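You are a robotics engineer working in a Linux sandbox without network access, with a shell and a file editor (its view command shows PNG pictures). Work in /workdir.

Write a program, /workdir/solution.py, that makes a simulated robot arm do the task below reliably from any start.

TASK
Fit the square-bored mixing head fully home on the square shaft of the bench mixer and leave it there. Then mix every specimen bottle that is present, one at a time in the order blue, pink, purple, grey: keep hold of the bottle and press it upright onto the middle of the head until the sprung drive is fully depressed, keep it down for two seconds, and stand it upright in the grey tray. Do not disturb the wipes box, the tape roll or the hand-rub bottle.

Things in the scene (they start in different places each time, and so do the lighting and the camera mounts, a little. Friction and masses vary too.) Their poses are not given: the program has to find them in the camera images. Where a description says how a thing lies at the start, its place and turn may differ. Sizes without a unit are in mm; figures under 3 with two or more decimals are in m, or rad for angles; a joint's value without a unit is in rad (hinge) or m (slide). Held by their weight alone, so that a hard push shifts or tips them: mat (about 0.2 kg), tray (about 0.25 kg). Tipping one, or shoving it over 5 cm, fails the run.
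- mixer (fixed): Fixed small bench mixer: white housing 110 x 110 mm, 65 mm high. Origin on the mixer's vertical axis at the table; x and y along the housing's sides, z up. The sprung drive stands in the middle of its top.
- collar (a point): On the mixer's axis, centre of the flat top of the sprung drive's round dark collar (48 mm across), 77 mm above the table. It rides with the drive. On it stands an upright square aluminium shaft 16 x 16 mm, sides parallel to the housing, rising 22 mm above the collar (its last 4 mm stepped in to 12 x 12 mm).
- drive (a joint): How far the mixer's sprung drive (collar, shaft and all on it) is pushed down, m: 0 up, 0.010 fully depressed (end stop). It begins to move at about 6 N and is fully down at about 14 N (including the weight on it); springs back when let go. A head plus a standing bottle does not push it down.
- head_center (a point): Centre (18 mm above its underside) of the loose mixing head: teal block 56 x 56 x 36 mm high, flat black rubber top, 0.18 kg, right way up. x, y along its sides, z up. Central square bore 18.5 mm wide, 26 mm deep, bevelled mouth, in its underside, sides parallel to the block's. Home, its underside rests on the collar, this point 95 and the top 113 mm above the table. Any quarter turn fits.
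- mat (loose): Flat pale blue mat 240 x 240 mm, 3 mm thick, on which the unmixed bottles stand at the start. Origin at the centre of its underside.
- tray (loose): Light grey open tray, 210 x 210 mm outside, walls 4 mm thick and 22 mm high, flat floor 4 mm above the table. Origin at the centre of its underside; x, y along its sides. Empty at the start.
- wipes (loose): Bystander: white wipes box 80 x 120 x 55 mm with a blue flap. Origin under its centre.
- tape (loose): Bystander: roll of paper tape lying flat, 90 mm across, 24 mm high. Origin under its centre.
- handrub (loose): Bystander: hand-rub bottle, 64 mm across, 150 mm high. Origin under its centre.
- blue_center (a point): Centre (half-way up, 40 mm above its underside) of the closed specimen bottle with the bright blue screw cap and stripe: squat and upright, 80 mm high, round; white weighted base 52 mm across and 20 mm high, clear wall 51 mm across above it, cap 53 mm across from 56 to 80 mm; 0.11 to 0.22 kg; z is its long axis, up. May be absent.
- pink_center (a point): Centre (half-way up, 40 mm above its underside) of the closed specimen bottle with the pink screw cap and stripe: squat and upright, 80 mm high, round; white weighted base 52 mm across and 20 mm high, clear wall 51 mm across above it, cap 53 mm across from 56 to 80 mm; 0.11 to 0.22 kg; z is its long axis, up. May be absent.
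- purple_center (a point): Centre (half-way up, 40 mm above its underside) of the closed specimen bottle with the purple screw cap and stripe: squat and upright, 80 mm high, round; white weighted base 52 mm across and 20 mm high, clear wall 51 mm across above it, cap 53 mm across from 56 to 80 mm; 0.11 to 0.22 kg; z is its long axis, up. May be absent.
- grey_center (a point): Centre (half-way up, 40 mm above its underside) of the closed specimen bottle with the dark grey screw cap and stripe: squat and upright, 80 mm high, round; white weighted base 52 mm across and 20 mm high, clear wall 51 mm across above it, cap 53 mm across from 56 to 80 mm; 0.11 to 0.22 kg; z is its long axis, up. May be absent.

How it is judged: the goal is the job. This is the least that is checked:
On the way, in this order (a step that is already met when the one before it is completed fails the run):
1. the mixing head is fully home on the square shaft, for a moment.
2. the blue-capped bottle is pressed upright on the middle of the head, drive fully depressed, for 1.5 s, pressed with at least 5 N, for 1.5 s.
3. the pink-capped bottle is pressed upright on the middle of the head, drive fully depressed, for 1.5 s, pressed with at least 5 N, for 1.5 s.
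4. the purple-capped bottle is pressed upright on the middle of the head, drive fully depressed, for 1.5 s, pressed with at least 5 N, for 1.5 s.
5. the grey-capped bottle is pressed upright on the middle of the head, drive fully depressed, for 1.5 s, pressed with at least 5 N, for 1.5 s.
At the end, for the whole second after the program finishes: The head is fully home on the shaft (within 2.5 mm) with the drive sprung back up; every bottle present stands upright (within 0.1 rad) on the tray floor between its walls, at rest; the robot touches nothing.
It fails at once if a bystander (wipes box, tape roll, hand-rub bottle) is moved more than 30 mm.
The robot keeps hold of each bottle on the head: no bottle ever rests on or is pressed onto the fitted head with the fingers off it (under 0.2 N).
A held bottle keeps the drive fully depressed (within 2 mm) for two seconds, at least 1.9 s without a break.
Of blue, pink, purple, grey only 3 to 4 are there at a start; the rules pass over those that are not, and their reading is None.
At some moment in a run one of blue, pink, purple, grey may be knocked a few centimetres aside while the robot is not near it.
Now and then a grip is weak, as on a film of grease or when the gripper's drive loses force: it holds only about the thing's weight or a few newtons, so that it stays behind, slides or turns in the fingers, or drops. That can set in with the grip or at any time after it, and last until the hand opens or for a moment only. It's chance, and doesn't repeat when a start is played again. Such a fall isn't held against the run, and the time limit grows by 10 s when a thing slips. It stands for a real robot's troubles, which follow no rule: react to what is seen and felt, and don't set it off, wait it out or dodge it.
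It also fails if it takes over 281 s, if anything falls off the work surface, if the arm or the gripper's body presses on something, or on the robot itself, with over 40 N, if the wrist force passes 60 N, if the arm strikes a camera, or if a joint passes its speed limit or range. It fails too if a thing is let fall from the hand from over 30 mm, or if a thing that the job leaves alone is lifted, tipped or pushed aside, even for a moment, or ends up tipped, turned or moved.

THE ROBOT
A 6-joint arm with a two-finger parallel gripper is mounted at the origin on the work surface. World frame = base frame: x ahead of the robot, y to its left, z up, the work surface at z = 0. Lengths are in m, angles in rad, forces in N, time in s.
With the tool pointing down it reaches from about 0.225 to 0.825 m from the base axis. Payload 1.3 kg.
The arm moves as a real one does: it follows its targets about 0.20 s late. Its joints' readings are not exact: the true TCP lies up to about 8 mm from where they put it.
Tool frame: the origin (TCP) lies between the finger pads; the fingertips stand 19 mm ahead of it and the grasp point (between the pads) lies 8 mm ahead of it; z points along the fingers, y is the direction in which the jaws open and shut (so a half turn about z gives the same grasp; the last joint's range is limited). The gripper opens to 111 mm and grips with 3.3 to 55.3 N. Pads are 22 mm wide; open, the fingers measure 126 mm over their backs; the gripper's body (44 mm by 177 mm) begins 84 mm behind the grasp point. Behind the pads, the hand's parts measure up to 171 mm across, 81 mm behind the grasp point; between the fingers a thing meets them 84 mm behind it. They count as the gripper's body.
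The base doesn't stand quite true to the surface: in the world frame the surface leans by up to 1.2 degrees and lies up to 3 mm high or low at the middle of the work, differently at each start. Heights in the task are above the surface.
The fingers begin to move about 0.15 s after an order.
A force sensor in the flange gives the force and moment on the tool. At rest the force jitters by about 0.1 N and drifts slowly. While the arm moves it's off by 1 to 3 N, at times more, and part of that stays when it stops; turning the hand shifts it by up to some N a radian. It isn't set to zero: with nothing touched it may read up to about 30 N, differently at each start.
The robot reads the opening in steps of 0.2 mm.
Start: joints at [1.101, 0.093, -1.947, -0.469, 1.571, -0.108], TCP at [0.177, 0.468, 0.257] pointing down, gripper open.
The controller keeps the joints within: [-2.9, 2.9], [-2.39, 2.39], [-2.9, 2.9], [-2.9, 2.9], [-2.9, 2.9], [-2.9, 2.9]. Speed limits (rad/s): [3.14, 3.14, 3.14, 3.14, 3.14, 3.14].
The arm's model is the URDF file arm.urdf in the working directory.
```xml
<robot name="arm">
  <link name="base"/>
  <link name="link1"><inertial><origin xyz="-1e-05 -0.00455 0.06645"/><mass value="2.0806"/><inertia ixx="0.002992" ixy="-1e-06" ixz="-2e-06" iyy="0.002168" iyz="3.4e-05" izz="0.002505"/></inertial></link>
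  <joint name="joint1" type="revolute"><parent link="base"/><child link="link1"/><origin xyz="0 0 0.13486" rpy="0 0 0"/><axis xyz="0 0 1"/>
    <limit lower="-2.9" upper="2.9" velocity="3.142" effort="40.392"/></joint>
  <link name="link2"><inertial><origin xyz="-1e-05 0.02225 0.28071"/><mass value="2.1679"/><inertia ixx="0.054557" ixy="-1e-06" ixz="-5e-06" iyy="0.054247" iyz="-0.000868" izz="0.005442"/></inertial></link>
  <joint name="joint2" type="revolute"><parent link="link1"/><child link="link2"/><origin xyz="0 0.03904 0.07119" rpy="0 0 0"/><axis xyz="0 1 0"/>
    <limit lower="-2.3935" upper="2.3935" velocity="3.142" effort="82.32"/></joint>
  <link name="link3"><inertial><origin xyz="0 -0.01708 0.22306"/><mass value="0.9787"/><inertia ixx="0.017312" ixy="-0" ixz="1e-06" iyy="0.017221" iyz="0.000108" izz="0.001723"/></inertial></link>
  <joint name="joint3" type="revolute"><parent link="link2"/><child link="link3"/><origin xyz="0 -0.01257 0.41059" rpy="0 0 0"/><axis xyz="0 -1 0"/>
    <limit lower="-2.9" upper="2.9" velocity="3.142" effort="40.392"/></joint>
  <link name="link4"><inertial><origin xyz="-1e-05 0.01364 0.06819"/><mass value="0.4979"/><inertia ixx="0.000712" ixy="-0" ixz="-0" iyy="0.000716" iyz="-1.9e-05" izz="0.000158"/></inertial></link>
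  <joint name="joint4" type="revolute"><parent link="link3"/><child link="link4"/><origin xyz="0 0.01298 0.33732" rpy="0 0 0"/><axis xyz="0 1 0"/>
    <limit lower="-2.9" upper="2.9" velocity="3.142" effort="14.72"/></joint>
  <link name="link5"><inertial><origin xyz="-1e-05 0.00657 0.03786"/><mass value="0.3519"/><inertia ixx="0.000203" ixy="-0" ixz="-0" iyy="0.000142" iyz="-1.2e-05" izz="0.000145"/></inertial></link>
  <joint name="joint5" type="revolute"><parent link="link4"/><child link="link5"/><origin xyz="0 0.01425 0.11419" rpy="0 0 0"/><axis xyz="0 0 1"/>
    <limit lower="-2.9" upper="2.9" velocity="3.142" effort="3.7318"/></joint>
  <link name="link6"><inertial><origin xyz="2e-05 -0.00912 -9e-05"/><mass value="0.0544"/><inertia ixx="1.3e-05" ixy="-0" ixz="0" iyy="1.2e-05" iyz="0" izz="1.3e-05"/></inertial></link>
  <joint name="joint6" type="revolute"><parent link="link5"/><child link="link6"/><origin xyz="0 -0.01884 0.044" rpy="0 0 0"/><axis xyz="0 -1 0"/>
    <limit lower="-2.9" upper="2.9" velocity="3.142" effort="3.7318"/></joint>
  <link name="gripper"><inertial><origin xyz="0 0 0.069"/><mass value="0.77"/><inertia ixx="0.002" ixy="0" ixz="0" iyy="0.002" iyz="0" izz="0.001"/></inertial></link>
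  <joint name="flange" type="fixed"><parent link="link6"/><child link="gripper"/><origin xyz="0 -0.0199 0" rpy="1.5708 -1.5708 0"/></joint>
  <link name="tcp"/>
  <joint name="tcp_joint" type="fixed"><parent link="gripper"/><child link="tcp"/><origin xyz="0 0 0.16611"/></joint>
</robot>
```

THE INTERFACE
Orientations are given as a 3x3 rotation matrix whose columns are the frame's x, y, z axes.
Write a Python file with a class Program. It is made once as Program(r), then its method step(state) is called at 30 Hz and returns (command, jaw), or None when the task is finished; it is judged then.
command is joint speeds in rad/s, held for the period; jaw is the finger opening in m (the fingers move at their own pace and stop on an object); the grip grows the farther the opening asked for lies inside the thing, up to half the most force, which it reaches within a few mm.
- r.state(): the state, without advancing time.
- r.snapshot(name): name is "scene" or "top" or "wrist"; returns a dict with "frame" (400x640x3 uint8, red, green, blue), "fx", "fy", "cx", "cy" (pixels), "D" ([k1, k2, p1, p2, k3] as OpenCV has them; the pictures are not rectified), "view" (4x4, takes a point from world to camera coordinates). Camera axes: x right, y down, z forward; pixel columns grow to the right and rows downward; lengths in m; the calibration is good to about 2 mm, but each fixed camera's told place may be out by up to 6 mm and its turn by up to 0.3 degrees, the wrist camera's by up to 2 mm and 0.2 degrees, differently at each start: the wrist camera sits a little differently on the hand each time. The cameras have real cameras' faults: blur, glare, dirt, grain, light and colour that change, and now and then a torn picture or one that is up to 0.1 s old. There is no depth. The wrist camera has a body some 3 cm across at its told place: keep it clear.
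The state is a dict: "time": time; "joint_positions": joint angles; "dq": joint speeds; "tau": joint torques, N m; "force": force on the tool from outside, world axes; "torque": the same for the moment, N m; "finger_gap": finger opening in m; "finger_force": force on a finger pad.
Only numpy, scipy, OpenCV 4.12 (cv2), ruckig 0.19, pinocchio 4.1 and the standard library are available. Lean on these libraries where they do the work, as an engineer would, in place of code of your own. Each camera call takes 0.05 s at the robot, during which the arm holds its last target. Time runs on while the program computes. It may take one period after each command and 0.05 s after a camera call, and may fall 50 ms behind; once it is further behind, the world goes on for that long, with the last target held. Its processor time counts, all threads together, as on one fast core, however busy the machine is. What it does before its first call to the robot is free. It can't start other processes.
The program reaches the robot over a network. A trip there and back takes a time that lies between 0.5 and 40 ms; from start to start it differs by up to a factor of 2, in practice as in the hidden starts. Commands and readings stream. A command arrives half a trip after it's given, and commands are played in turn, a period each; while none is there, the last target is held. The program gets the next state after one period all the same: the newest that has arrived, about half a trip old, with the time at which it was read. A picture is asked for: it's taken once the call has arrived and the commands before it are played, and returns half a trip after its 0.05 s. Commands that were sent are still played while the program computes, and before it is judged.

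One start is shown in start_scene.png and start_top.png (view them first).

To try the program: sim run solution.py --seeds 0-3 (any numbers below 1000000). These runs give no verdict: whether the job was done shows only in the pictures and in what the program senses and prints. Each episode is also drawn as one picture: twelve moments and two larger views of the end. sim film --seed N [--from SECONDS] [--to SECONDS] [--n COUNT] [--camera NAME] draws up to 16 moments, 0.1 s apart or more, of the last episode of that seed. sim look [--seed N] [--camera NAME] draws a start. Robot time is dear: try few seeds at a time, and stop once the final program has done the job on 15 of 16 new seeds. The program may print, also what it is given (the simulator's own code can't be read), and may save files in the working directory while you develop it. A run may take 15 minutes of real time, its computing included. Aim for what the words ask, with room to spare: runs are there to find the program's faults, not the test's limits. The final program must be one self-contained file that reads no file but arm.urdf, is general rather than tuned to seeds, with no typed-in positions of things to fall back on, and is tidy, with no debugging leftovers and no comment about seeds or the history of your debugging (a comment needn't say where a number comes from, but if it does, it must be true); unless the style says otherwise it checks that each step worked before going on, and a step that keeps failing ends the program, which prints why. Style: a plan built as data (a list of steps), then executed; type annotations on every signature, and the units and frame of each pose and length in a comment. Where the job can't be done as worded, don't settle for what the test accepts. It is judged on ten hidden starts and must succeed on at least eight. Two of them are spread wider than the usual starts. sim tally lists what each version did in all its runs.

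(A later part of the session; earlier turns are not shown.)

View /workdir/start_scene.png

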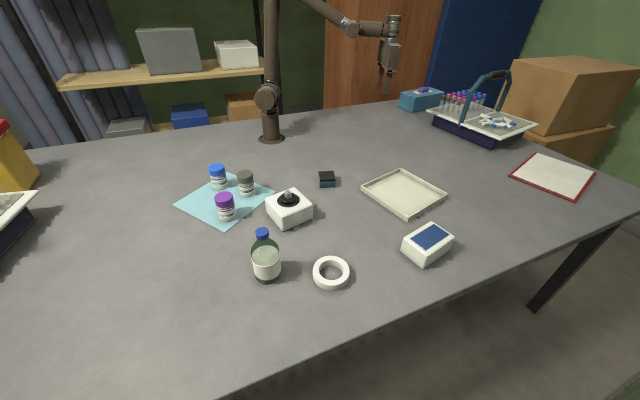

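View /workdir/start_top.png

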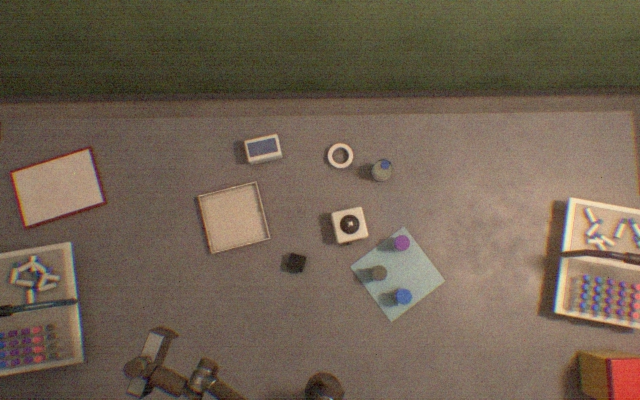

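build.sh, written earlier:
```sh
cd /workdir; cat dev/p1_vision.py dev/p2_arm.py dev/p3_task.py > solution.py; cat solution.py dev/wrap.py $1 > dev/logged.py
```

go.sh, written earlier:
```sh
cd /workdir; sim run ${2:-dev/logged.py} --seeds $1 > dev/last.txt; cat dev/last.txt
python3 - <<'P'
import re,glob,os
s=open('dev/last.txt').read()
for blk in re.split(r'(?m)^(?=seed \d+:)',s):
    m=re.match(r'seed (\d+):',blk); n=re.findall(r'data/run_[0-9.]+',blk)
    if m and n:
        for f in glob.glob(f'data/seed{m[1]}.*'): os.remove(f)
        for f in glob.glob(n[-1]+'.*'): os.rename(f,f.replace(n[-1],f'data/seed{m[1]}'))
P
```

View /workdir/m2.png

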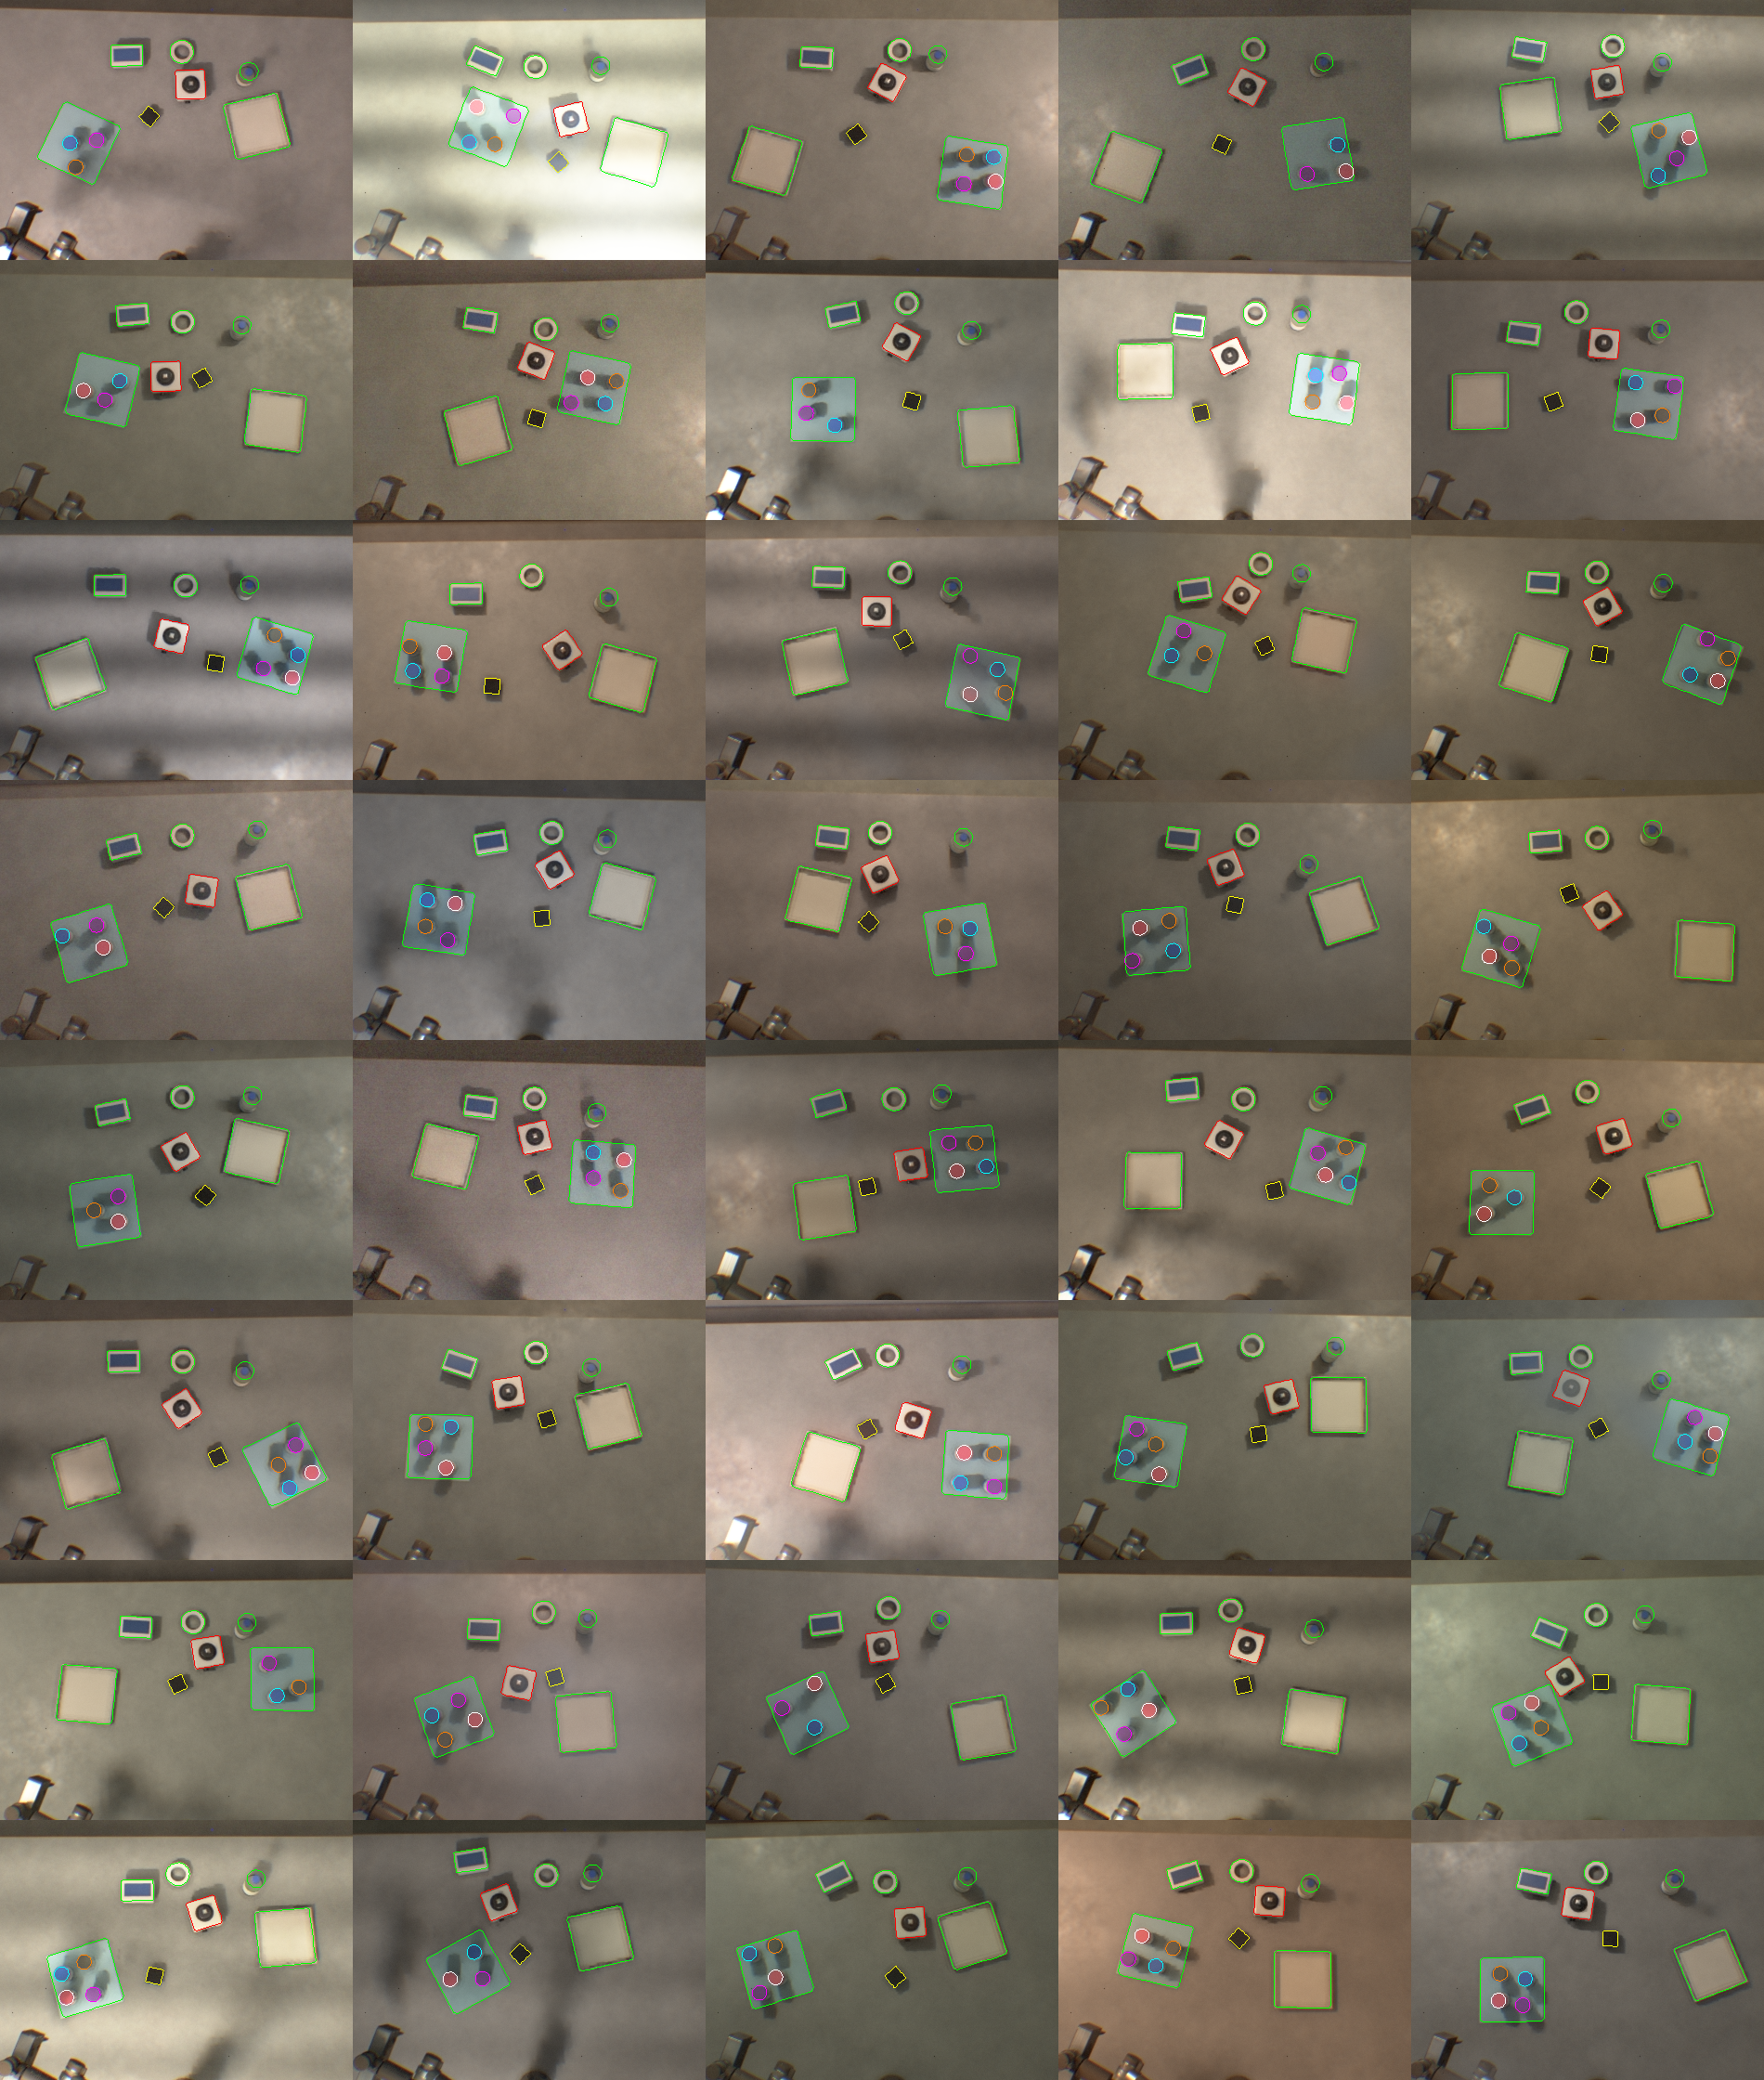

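```bash
cd /workdir; cat > dev/inj1.py <<'E'

_fit = Cell.fit_head
def _f(s):
    m = s.things['mixer']; true = m.pose.copy(); m.pose = true + [0.0022, -0.0032, 0, 0, 0]
    try: yield from _fit(s)
    finally: m.pose = true
Cell.fit_head = _f
_done = []
def _m(s, colour):
    if colour in _done:
        s.mixed.add(colour); return
    _done.append(colour); k = len(_done) - 1
    spot = from_polar([0.38, 0.0, s.surface(s.arm.pose) + 0.22, [1.57, -1.2, 2.2, -1.9][k], 0])
    yield from s.travel(spot)
    spot = spot + [0, 0, 0, 0, -1.2]
    yield from s.go(spot, 0.3, 30)
    yield from s.go(spot - [0, 0, 0.162, 0, 0], 0.12, 30)
    yield from s.arm.settle()
    s.grip = None; s.lost.add(colour); s.things[colour].pose[:2] = spot[:2]
    yield from s.arm.set_jaw(0.1)
    yield from s.go(spot, 0.15, 30)
    yield from s.go(spot * [1, 1, 1, 1, 0], 0.3, 30)
    raise StepFailed('TEST: laid down')
Cell.mix_bottle = _m
E
sh dev/build.sh dev/inj1.py; time sh dev/go.sh 4,0; for s in 4 0; do grep -v locate_held data/seed$s.txt | cut -c1-190; done
```

```text
seed 4: ran (260.3 s, 9.77 s of it while the program computed)
  peaks (forces smoothed over 0.04 s; joint_speed as a share of its limit): {'wrist_N': 13.46, 'joint_speed': 0.65}
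  printed:
    63.0 s, mix pink: TEST: laid down
    77.7 s, pick pink: the fingers did not close on pink
    146.9 s, mix purple: TEST: laid down
    162.3 s, pick purple: the fingers did not close on purple
    226.6 s, mix grey: the pose [ 0.38   0.     0.229  2.2   -1.061] is out of reach
    Done: the head is fitted; mixed and stored: pink, purple, grey
    data/run_1799223777.30
seed 0: ran (117.64 s, 6.43 s of it while the program computed)
  peaks (forces smoothed over 0.04 s; joint_speed as a share of its limit): {'wrist_N': 15.98, 'joint_speed': 0.39}
  printed:
    41.0 s, fit the head: the head did not go onto the shaft
    74.0 s, fit the head: the head did not go onto the shaft
    107.8 s, fit the head: the head did not go onto the shaft
    108.8 s, recover: the hand ran into something
    Stopped: 'fit the head' keeps failing.
    data/run_1799223655.01
seed 0 drawn, picture: /workdir/pics/film_12_0.png
seed 4 drawn, picture: /workdir/pics/film_12_4.png
2 run
   0.0 survey
  12.9     locate 0.034 guess [0.617 0.12  0.065 1.47 ] -> [0.626  0.1214 0.069  1.47  ] 1.0
  12.9     locate 0.034 guess [0.617 0.12  0.065 1.47 ] -> [0.6288 0.124  0.0686 1.47  ] 1.0
  12.9     locate 0.034 guess [0.617 0.12  0.065 1.47 ] -> [0.6295 0.1241 0.0697 1.47  ] 1.0
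  12.9 measure_mixer (array([0.6272, 0.1227, 0.0741, 1.4906, 0.    ]), 'top', array([0.0102, 0.0027, 0.0091]), 'wrist', array([0.0011, 0.0002]), ['mixer', 'mat', 'tray', 'wipes', 'tape', 'ha
  12.9 pick_head
  17.3     locate 0.028 guess [0.4292 0.0237 0.0451 1.33  ] -> [0.4303 0.0183 0.0452 2.8339] 1.0
  17.3 grasp head [0.4303 0.0183 0.0392 5.9755 0.    ] 0.056 0.036
  22.9 inspect_grip [ 0.2354 -0.      6.1858] seen [-2.0565 -0.      2.7545] ret 0.0 gap 0.0557 f 27.7
  24.2 inspect_grip [ 0.2354 -0.      6.1858] seen [-2.0565 -0.      2.7545] ret 0.0 gap 0.0557 f 27.7
  24.2 fit_head
  28.0 inspect_grip [ 0.2354 -0.      6.1858] seen [-2.0565 -0.      2.7545] ret 0.0 gap 0.0557 f 27.7
  31.6 push True [8.     0.1229 0.012  0.2   ] at [ 0.6295  0.1208  0.1281 -0.0787  0.0012] felt [ 0.9 -0.3  7.2]
  33.7 spiral True at [ 0.6262  0.1215  0.1223 -0.0812  0.0146] felt [4.  0.4 0.8]
  33.7 push False [8.     0.1229 0.012  0.2   ] at [ 0.6265  0.1215  0.1209 -0.0849  0.0163] felt [ 4.3  0.8 -1.5]
  36.5 push True [16.      0.0969  0.012   0.3   ] at [ 0.6262  0.122   0.1049 -0.0805  0.0021] felt [-2.1 -0.7 14.5]
  38.6 ease at [ 0.6262  0.122   0.1139 -0.08    0.0102] felt [ 6.4 -0.7  4.4]
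  39.0 inspect_grip [ 0.2354 -0.      6.1858] seen [-2.0565 -0.      2.7545] ret 0.0 gap 0.0557 f 27.7
  39.0 release
  41.1 check_head
  41.8     locate 0.028 guess [ 0.6265  0.122   0.1214 -0.0793] -> [ 0.6268  0.1215  0.1207 -0.0745] 0.85
  41.8 pick_bottle pink
  44.6     locate 0.026 guess [0.5    0.438  0.0921 0.    ] -> [0.4979 0.4371 0.09   0.    ] 0.88
  44.6 grasp pink [0.4979 0.4371 0.067  0.7204 0.    ] 0.052 0.08
  49.1 inspect_grip [ 0.1851 -0.     23.2024] seen [-1.5754 -0.     22.663 ] ret 0.0 gap 0.0519 f 27.7
  50.5 inspect_grip [ 0.1851 -0.     23.2024] seen [-1.5754 -0.     22.663 ] ret 0.0 gap 0.0519 f 27.7
  63.0 recover
  63.0 pick_bottle pink
  63.0 search pink
  67.2 hints [0.434 0.033] [0.38 0.  ] [0.371 0.   ]
  71.1     locate 0.026 guess [0.434  0.033  0.0911 0.    ] -> [0.4012 0.0098 0.0917 0.    ] 0.51
  71.1     <lambda> 0.04 guess [0.434  0.033  0.0371 0.    ] -> [0.4    0.013  0.0371 0.    ] 0.79
  71.1 stand_up pink [0.4    0.013  0.0371 0.     0.    ]
  77.7 recover
  79.7 pick_bottle pink
  79.7 search pink
  84.0 hints [0.422 0.033] [0.38 0.  ] [0.647 0.129]
  87.9     locate 0.026 guess [0.422  0.033  0.0911 0.    ] -> [0.3941 0.0145 0.0879 0.    ] 0.52
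  87.9     <lambda> 0.04 guess [0.422  0.033  0.0371 0.    ] -> [0.386  0.023  0.0371 0.8   ] 0.7
  87.9 stand_up pink [0.386  0.023  0.0371 0.8    0.    ]
 102.3 push True [4.5    0.0484 0.012 ] at [ 0.5577  0.4053  0.0937  0.0171 -0.7765] felt [-1.  -0.   4.3]
 107.7     locate 0.026 guess [0.5617 0.4042 0.0921 0.    ] -> [0.5671 0.4056 0.087  0.    ] 1.0
 107.7 grasp pink [0.5671 0.4056 0.064  0.6209 0.    ] 0.052 0.08
 112.2 inspect_grip [ 0.1782 -0.     23.2078] seen [-2.3224 -0.     23.4664] ret 0.0 gap 0.0508 f 27.6
 113.6 inspect_grip [ 0.1782 -0.     23.2078] seen [-2.3224 -0.     23.4664] ret 0.0 gap 0.0508 f 27.6
 113.6 store_bottle pink
 113.6 set_down [ 0.6354 -0.3823  0.0131  1.33    0.    ] -0.5417103765535041 0.016
 120.1 inspect_grip [ 0.1782 -0.     23.2078] seen [-2.3224 -0.     23.4664] ret 0.0 gap 0.0508 f 27.6
 122.3 push True [4.5    0.0489 0.012 ] at [ 0.6364 -0.3819  0.0674 -0.5471 -0.0029] felt [-0.9  0.9  4.4]
 122.4 release
 124.9     locate 0.026 guess [ 0.6367 -0.382   0.0906 -0.544 ] -> [ 0.6359 -0.3812  0.0871 -0.544 ] 0.99
 124.9 pick_bottle purple
 128.8     locate 0.026 guess [0.44   0.309  0.0921 0.    ] -> [0.4379 0.3101 0.091  0.    ] 0.98
 128.8 grasp purple [0.4379 0.3101 0.068  0.6162 0.    ] 0.052 0.08
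 133.4 inspect_grip [ 0.1489 -0.     23.1797] seen [-1.3193  0.     21.705 ] ret 0.0 gap 0.0519 f 27.7
 134.7 inspect_grip [ 0.1489 -0.     23.1797] seen [-1.3193  0.     21.705 ] ret 0.0 gap 0.0519 f 27.7
 146.9 recover
 147.0 pick_bottle purple
 147.0 search purple
 151.1 hints [ 0.395 -0.009] [0.38 0.  ] [0.383 0.06 ]
 155.2     locate 0.026 guess [ 0.395  -0.009   0.0911  0.    ] -> [ 0.3941 -0.0162  0.089   0.    ] 0.58
 155.2     <lambda> 0.04 guess [ 0.395  -0.009   0.0371  0.    ] -> [ 0.399  -0.011   0.0371  0.4   ] 0.87
 155.2 stand_up purple [ 0.399  -0.011   0.0371  0.4     0.    ]
 162.3 recover
 164.3 pick_bottle purple
 164.3 search purple
 168.6 hints [ 0.395 -0.012] [0.38 0.  ] [0.329 0.012]
 172.7     locate 0.026 guess [ 0.395  -0.012   0.0911  0.    ] -> [ 0.3897 -0.0251  0.0894  0.    ] 0.57
 172.7     <lambda> 0.04 guess [ 0.395  -0.012   0.0371  0.    ] -> [ 0.361  -0.014   0.0371  2.8   ] 0.86
 172.7 stand_up purple [ 0.361  -0.014   0.0371  2.8     0.    ]
 188.4 push True [4.5    0.0459 0.012 ] at [0.4413 0.3096 0.0674 0.0067 1.2789] felt [0.5 0.1 4.4]
 194.6     locate 0.026 guess [0.4377 0.3087 0.0921 0.    ] -> [0.4343 0.3103 0.0911 0.    ] 0.98
 194.6 grasp purple [0.4343 0.3103 0.0681 0.6204 0.    ] 0.052 0.08
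 199.1 inspect_grip [ 0.143  -0.     23.1853] seen [-1.4608  0.     21.6268] ret 0.0 gap 0.0519 f 27.7
 200.4 inspect_grip [ 0.143  -0.     23.1853] seen [-1.4608  0.     21.6268] ret 0.0 gap 0.0519 f 27.7
 200.4 store_bottle purple
 200.4 set_down [ 0.6583 -0.2891  0.0106  1.33    0.    ] -0.41383196118038706 0.016
 206.6 inspect_grip [ 0.143  -0.     23.1853] seen [-1.4608  0.     21.6268] ret 0.0 gap 0.0519 f 27.7
 208.4 push True [4.5    0.0464 0.012 ] at [ 0.6596 -0.2885  0.07   -0.4253 -0.0038] felt [0.  0.9 4.6]
 208.5 release
 211.0     locate 0.026 guess [ 0.6598 -0.2886  0.0932 -0.4182] -> [ 0.6584 -0.2872  0.09   -0.4182] 0.9
 211.0 pick_bottle grey
 214.9     locate 0.026 guess [0.416  0.42   0.0921 0.    ] -> [0.4101 0.4245 0.0913 0.    ] 0.93
 214.9 grasp grey [0.4101 0.4245 0.0683 0.8027 0.    ] 0.052 0.08
 219.5 inspect_grip [ 0.1406 -0.     23.1996] seen [-1.0493 -0.     22.3777] ret 0.0 gap 0.0519 f 27.7
 220.9 inspect_grip [ 0.1406 -0.     23.1996] seen [-1.0493 -0.     22.3777] ret 0.0 gap 0.0519 f 27.7
 226.6 recover
 226.6 set_down [0.4101 0.4245 0.0113 0.     0.    ] 0.8026949700204712 0.008
 230.1 inspect_grip [ 0.1406 -0.     23.1996] seen [-1.0493 -0.     22.3777] ret 0.0 gap 0.0519 f 27.7
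 231.4 push True [4.5    0.0551 0.012 ] at [ 0.41    0.4259  0.0681  0.8041 -0.0038] felt [-1.6  0.   5.1]
 231.4 release
 233.4 pick_bottle grey
 234.4     locate 0.026 guess [0.4105 0.4264 0.0913 0.8041] -> [0.4107 0.426  0.0909 0.8041] 0.94
 234.4 grasp grey [0.4107 0.426  0.0679 0.8036 0.    ] 0.052 0.08
 239.0 inspect_grip [ 0.1433 -0.     23.2   ] seen [-1.0846  0.     22.7483] ret 0.0 gap 0.0519 f 27.7
 240.4 inspect_grip [ 0.1433 -0.     23.2   ] seen [-1.0846  0.     22.7483] ret 0.0 gap 0.0519 f 27.7
 240.4 store_bottle grey
 240.4 set_down [ 0.5421 -0.3594  0.0106  1.33    0.    ] -0.5854685227244427 0.016
 247.2 inspect_grip [ 0.1433 -0.     23.2   ] seen [-1.0846  0.     22.7483] ret 0.0 gap 0.0519 f 27.7
 249.0 push True [4.5    0.0464 0.012 ] at [ 0.5437 -0.3595  0.0707 -0.5849 -0.0053] felt [-0.   0.2  4.8]
 249.0 release
 251.5     locate 0.026 guess [ 0.5439 -0.3597  0.0938 -0.5846] -> [ 0.5437 -0.3593  0.094  -0.5846] 0.92
 251.5 final_check
 258.5     locate 0.026 guess [ 0.6359 -0.3812  0.0871 -0.544 ] -> [ 0.6354 -0.3815  0.0865 -0.544 ] 1.0
   0.0 survey
  14.3     locate 0.034 guess [0.656 0.057 0.065 0.42 ] -> [0.6527 0.0494 0.0696 0.42  ] 1.0
  14.3     locate 0.034 guess [0.656 0.057 0.065 0.42 ] -> [0.6551 0.0556 0.0703 0.42  ] 1.0
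  14.3     locate 0.034 guess [0.656 0.057 0.065 0.42 ] -> [0.656  0.0555 0.0719 0.42  ] 1.0
  14.3 measure_mixer (array([0.6539, 0.0528, 0.077 , 0.4273, 0.    ]), 'top', array([-0.0021, -0.0042,  0.012 ]), 'wrist', array([ 0.0008, -0.0012]), ['mixer', 'mat', 'tray', 'wipes', 'tape'
  14.3 pick_head
  18.3     locate 0.028 guess [ 0.5249 -0.0462  0.048   0.7   ] -> [ 0.5287 -0.0434  0.0474  0.7445] 1.0
  18.3 grasp head [ 0.5287 -0.0434  0.0414  5.4569  0.    ] 0.056 0.036
  23.8 inspect_grip [-0.5407  0.      6.0377] seen [0.8676 0.     4.9782] ret 0.0 gap 0.0559 f 27.6
  25.4 inspect_grip [-0.5407  0.      6.0377] seen [0.8676 0.     4.9782] ret 0.0 gap 0.0559 f 27.5
  25.4 fit_head
  29.3 inspect_grip [-0.5407  0.      6.0377] seen [0.8676 0.     4.9782] ret 0.0 gap 0.0559 f 27.5
  31.9 push True [8.     0.1259 0.012  0.2   ] at [0.6561 0.0499 0.1353 0.4275 0.0023] felt [-0.4  1.1  7.4]
  39.6 spiral False at [0.6566 0.0493 0.1328 0.4477 0.0269] felt [-8.   4.1  9.1]
  40.6 ease at [0.6548 0.0491 0.1377 0.424  0.0106] felt [5.7 4.3 4.5]
  41.0 inspect_grip [-0.5407  0.      6.0377] seen [0.8676 0.     4.9782] ret 0.0 gap 0.0559 f 27.6
  41.0 recover
  41.0 set_down [ 0.5287 -0.0434  0.0114  0.7445  0.    ] 5.456854973398299 0.008
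  45.3 inspect_grip [-0.5407  0.      6.0377] seen [0.8676 0.     4.9782] ret 0.0 gap 0.0559 f 27.5
  46.6 push True [4.5    0.0324 0.012 ] at [ 0.5291 -0.044   0.0414 -0.827  -0.0016] felt [-1.4  1.3  5.1]
  46.6 release
  48.7 pick_head
  51.1     locate 0.028 guess [ 0.5288 -0.0436  0.0474 -0.8273] -> [ 0.53   -0.0427  0.0467 -0.8228] 1.0
  51.1 grasp head [ 0.53   -0.0427  0.0407 -0.8228  0.    ] 0.056 0.036
  56.7 inspect_grip [-0.5342  0.      6.0376] seen [ 1.1082 -0.      5.8574] ret 0.0 gap 0.0559 f 27.5
  58.0 inspect_grip [-0.5342  0.      6.0376] seen [ 1.1082 -0.      5.8574] ret 0.0 gap 0.0559 f 27.5
  58.0 fit_head
  62.0 inspect_grip [-0.5342  0.      6.0376] seen [ 1.1082 -0.      5.8574] ret 0.0 gap 0.0559 f 27.5
  64.5 push True [8.     0.1259 0.012  0.2   ] at [0.6564 0.0501 0.1354 0.4279 0.0011] felt [-1.4 -0.6  7.7]
  72.2 spiral False at [0.6563 0.0491 0.1324 0.4468 0.0248] felt [-7.1  2.7  8.4]
  73.6 ease at [0.6547 0.0488 0.1368 0.4227 0.0107] felt [5.  2.3 4.4]
  74.0 inspect_grip [-0.5342  0.      6.0376] seen [ 1.1082 -0.      5.8574] ret 0.0 gap 0.0559 f 27.6
  74.0 recover
  74.0 set_down [ 0.53   -0.0427  0.0107 -0.8228  0.    ] -0.822792386627907 0.008
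  78.3 inspect_grip [-0.5342  0.      6.0376] seen [ 1.1082 -0.      5.8574] ret 0.0 gap 0.0559 f 27.5
  79.7 push True [4.5    0.0317 0.012 ] at [ 0.5304 -0.0435  0.0407 -0.8238 -0.002 ] felt [-2.1  0.6  4.6]
  79.7 release
  81.8 pick_head
  84.2     locate 0.028 guess [ 0.5302 -0.0432  0.0467 -0.824 ] -> [ 0.5314 -0.0425  0.0464 -0.816 ] 1.0
  84.2 grasp head [ 0.5314 -0.0425  0.0404 -0.816   0.    ] 0.056 0.036
  89.7 inspect_grip [-0.509   0.      6.0303] seen [ 0.9383 -0.      5.9889] ret 0.0 gap 0.0559 f 27.6
  91.1 inspect_grip [-0.509   0.      6.0303] seen [ 0.9383 -0.      5.9889] ret 0.0 gap 0.0559 f 27.5
  91.1 fit_head
  95.1 inspect_grip [-0.509   0.      6.0303] seen [ 0.9383 -0.      5.9889] ret 0.0 gap 0.0559 f 27.5
  97.8 push True [8.     0.1259 0.012  0.2   ] at [0.6562 0.05   0.1343 0.4257 0.0024] felt [1.2 0.2 7. ]
 105.6 spiral False at [0.6571 0.0498 0.1308 0.4332 0.0252] felt [-2.   1.7  8.6]
 107.4 ease at [0.6548 0.0496 0.1355 0.4255 0.0182] felt [6.4 0.4 4.4]
 107.8 inspect_grip [-0.509   0.      6.0303] seen [ 0.9383 -0.      5.9889] ret 0.0 gap 0.0559 f 27.5
 107.8 recover
 107.8 set_down [ 0.5314 -0.0425  0.0104 -0.816   0.    ] -0.8159520312196219 0.008
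 108.8 recover
 108.8 set_down [ 0.5314 -0.0425  0.0104 -0.816   0.    ] -0.8159520312196219 0.008
 112.8 inspect_grip [-0.509   0.      6.0303] seen [ 0.9383 -0.      5.9889] ret 0.0 gap 0.0559 f 27.5
 114.1 push True [4.5    0.0314 0.012 ] at [ 0.5316 -0.043   0.0404 -0.8164 -0.0012] felt [-1.6  1.1  4.3]
 114.2 release

real	3m39.706s
user	0m0.050s
sys	0m0.010s
```

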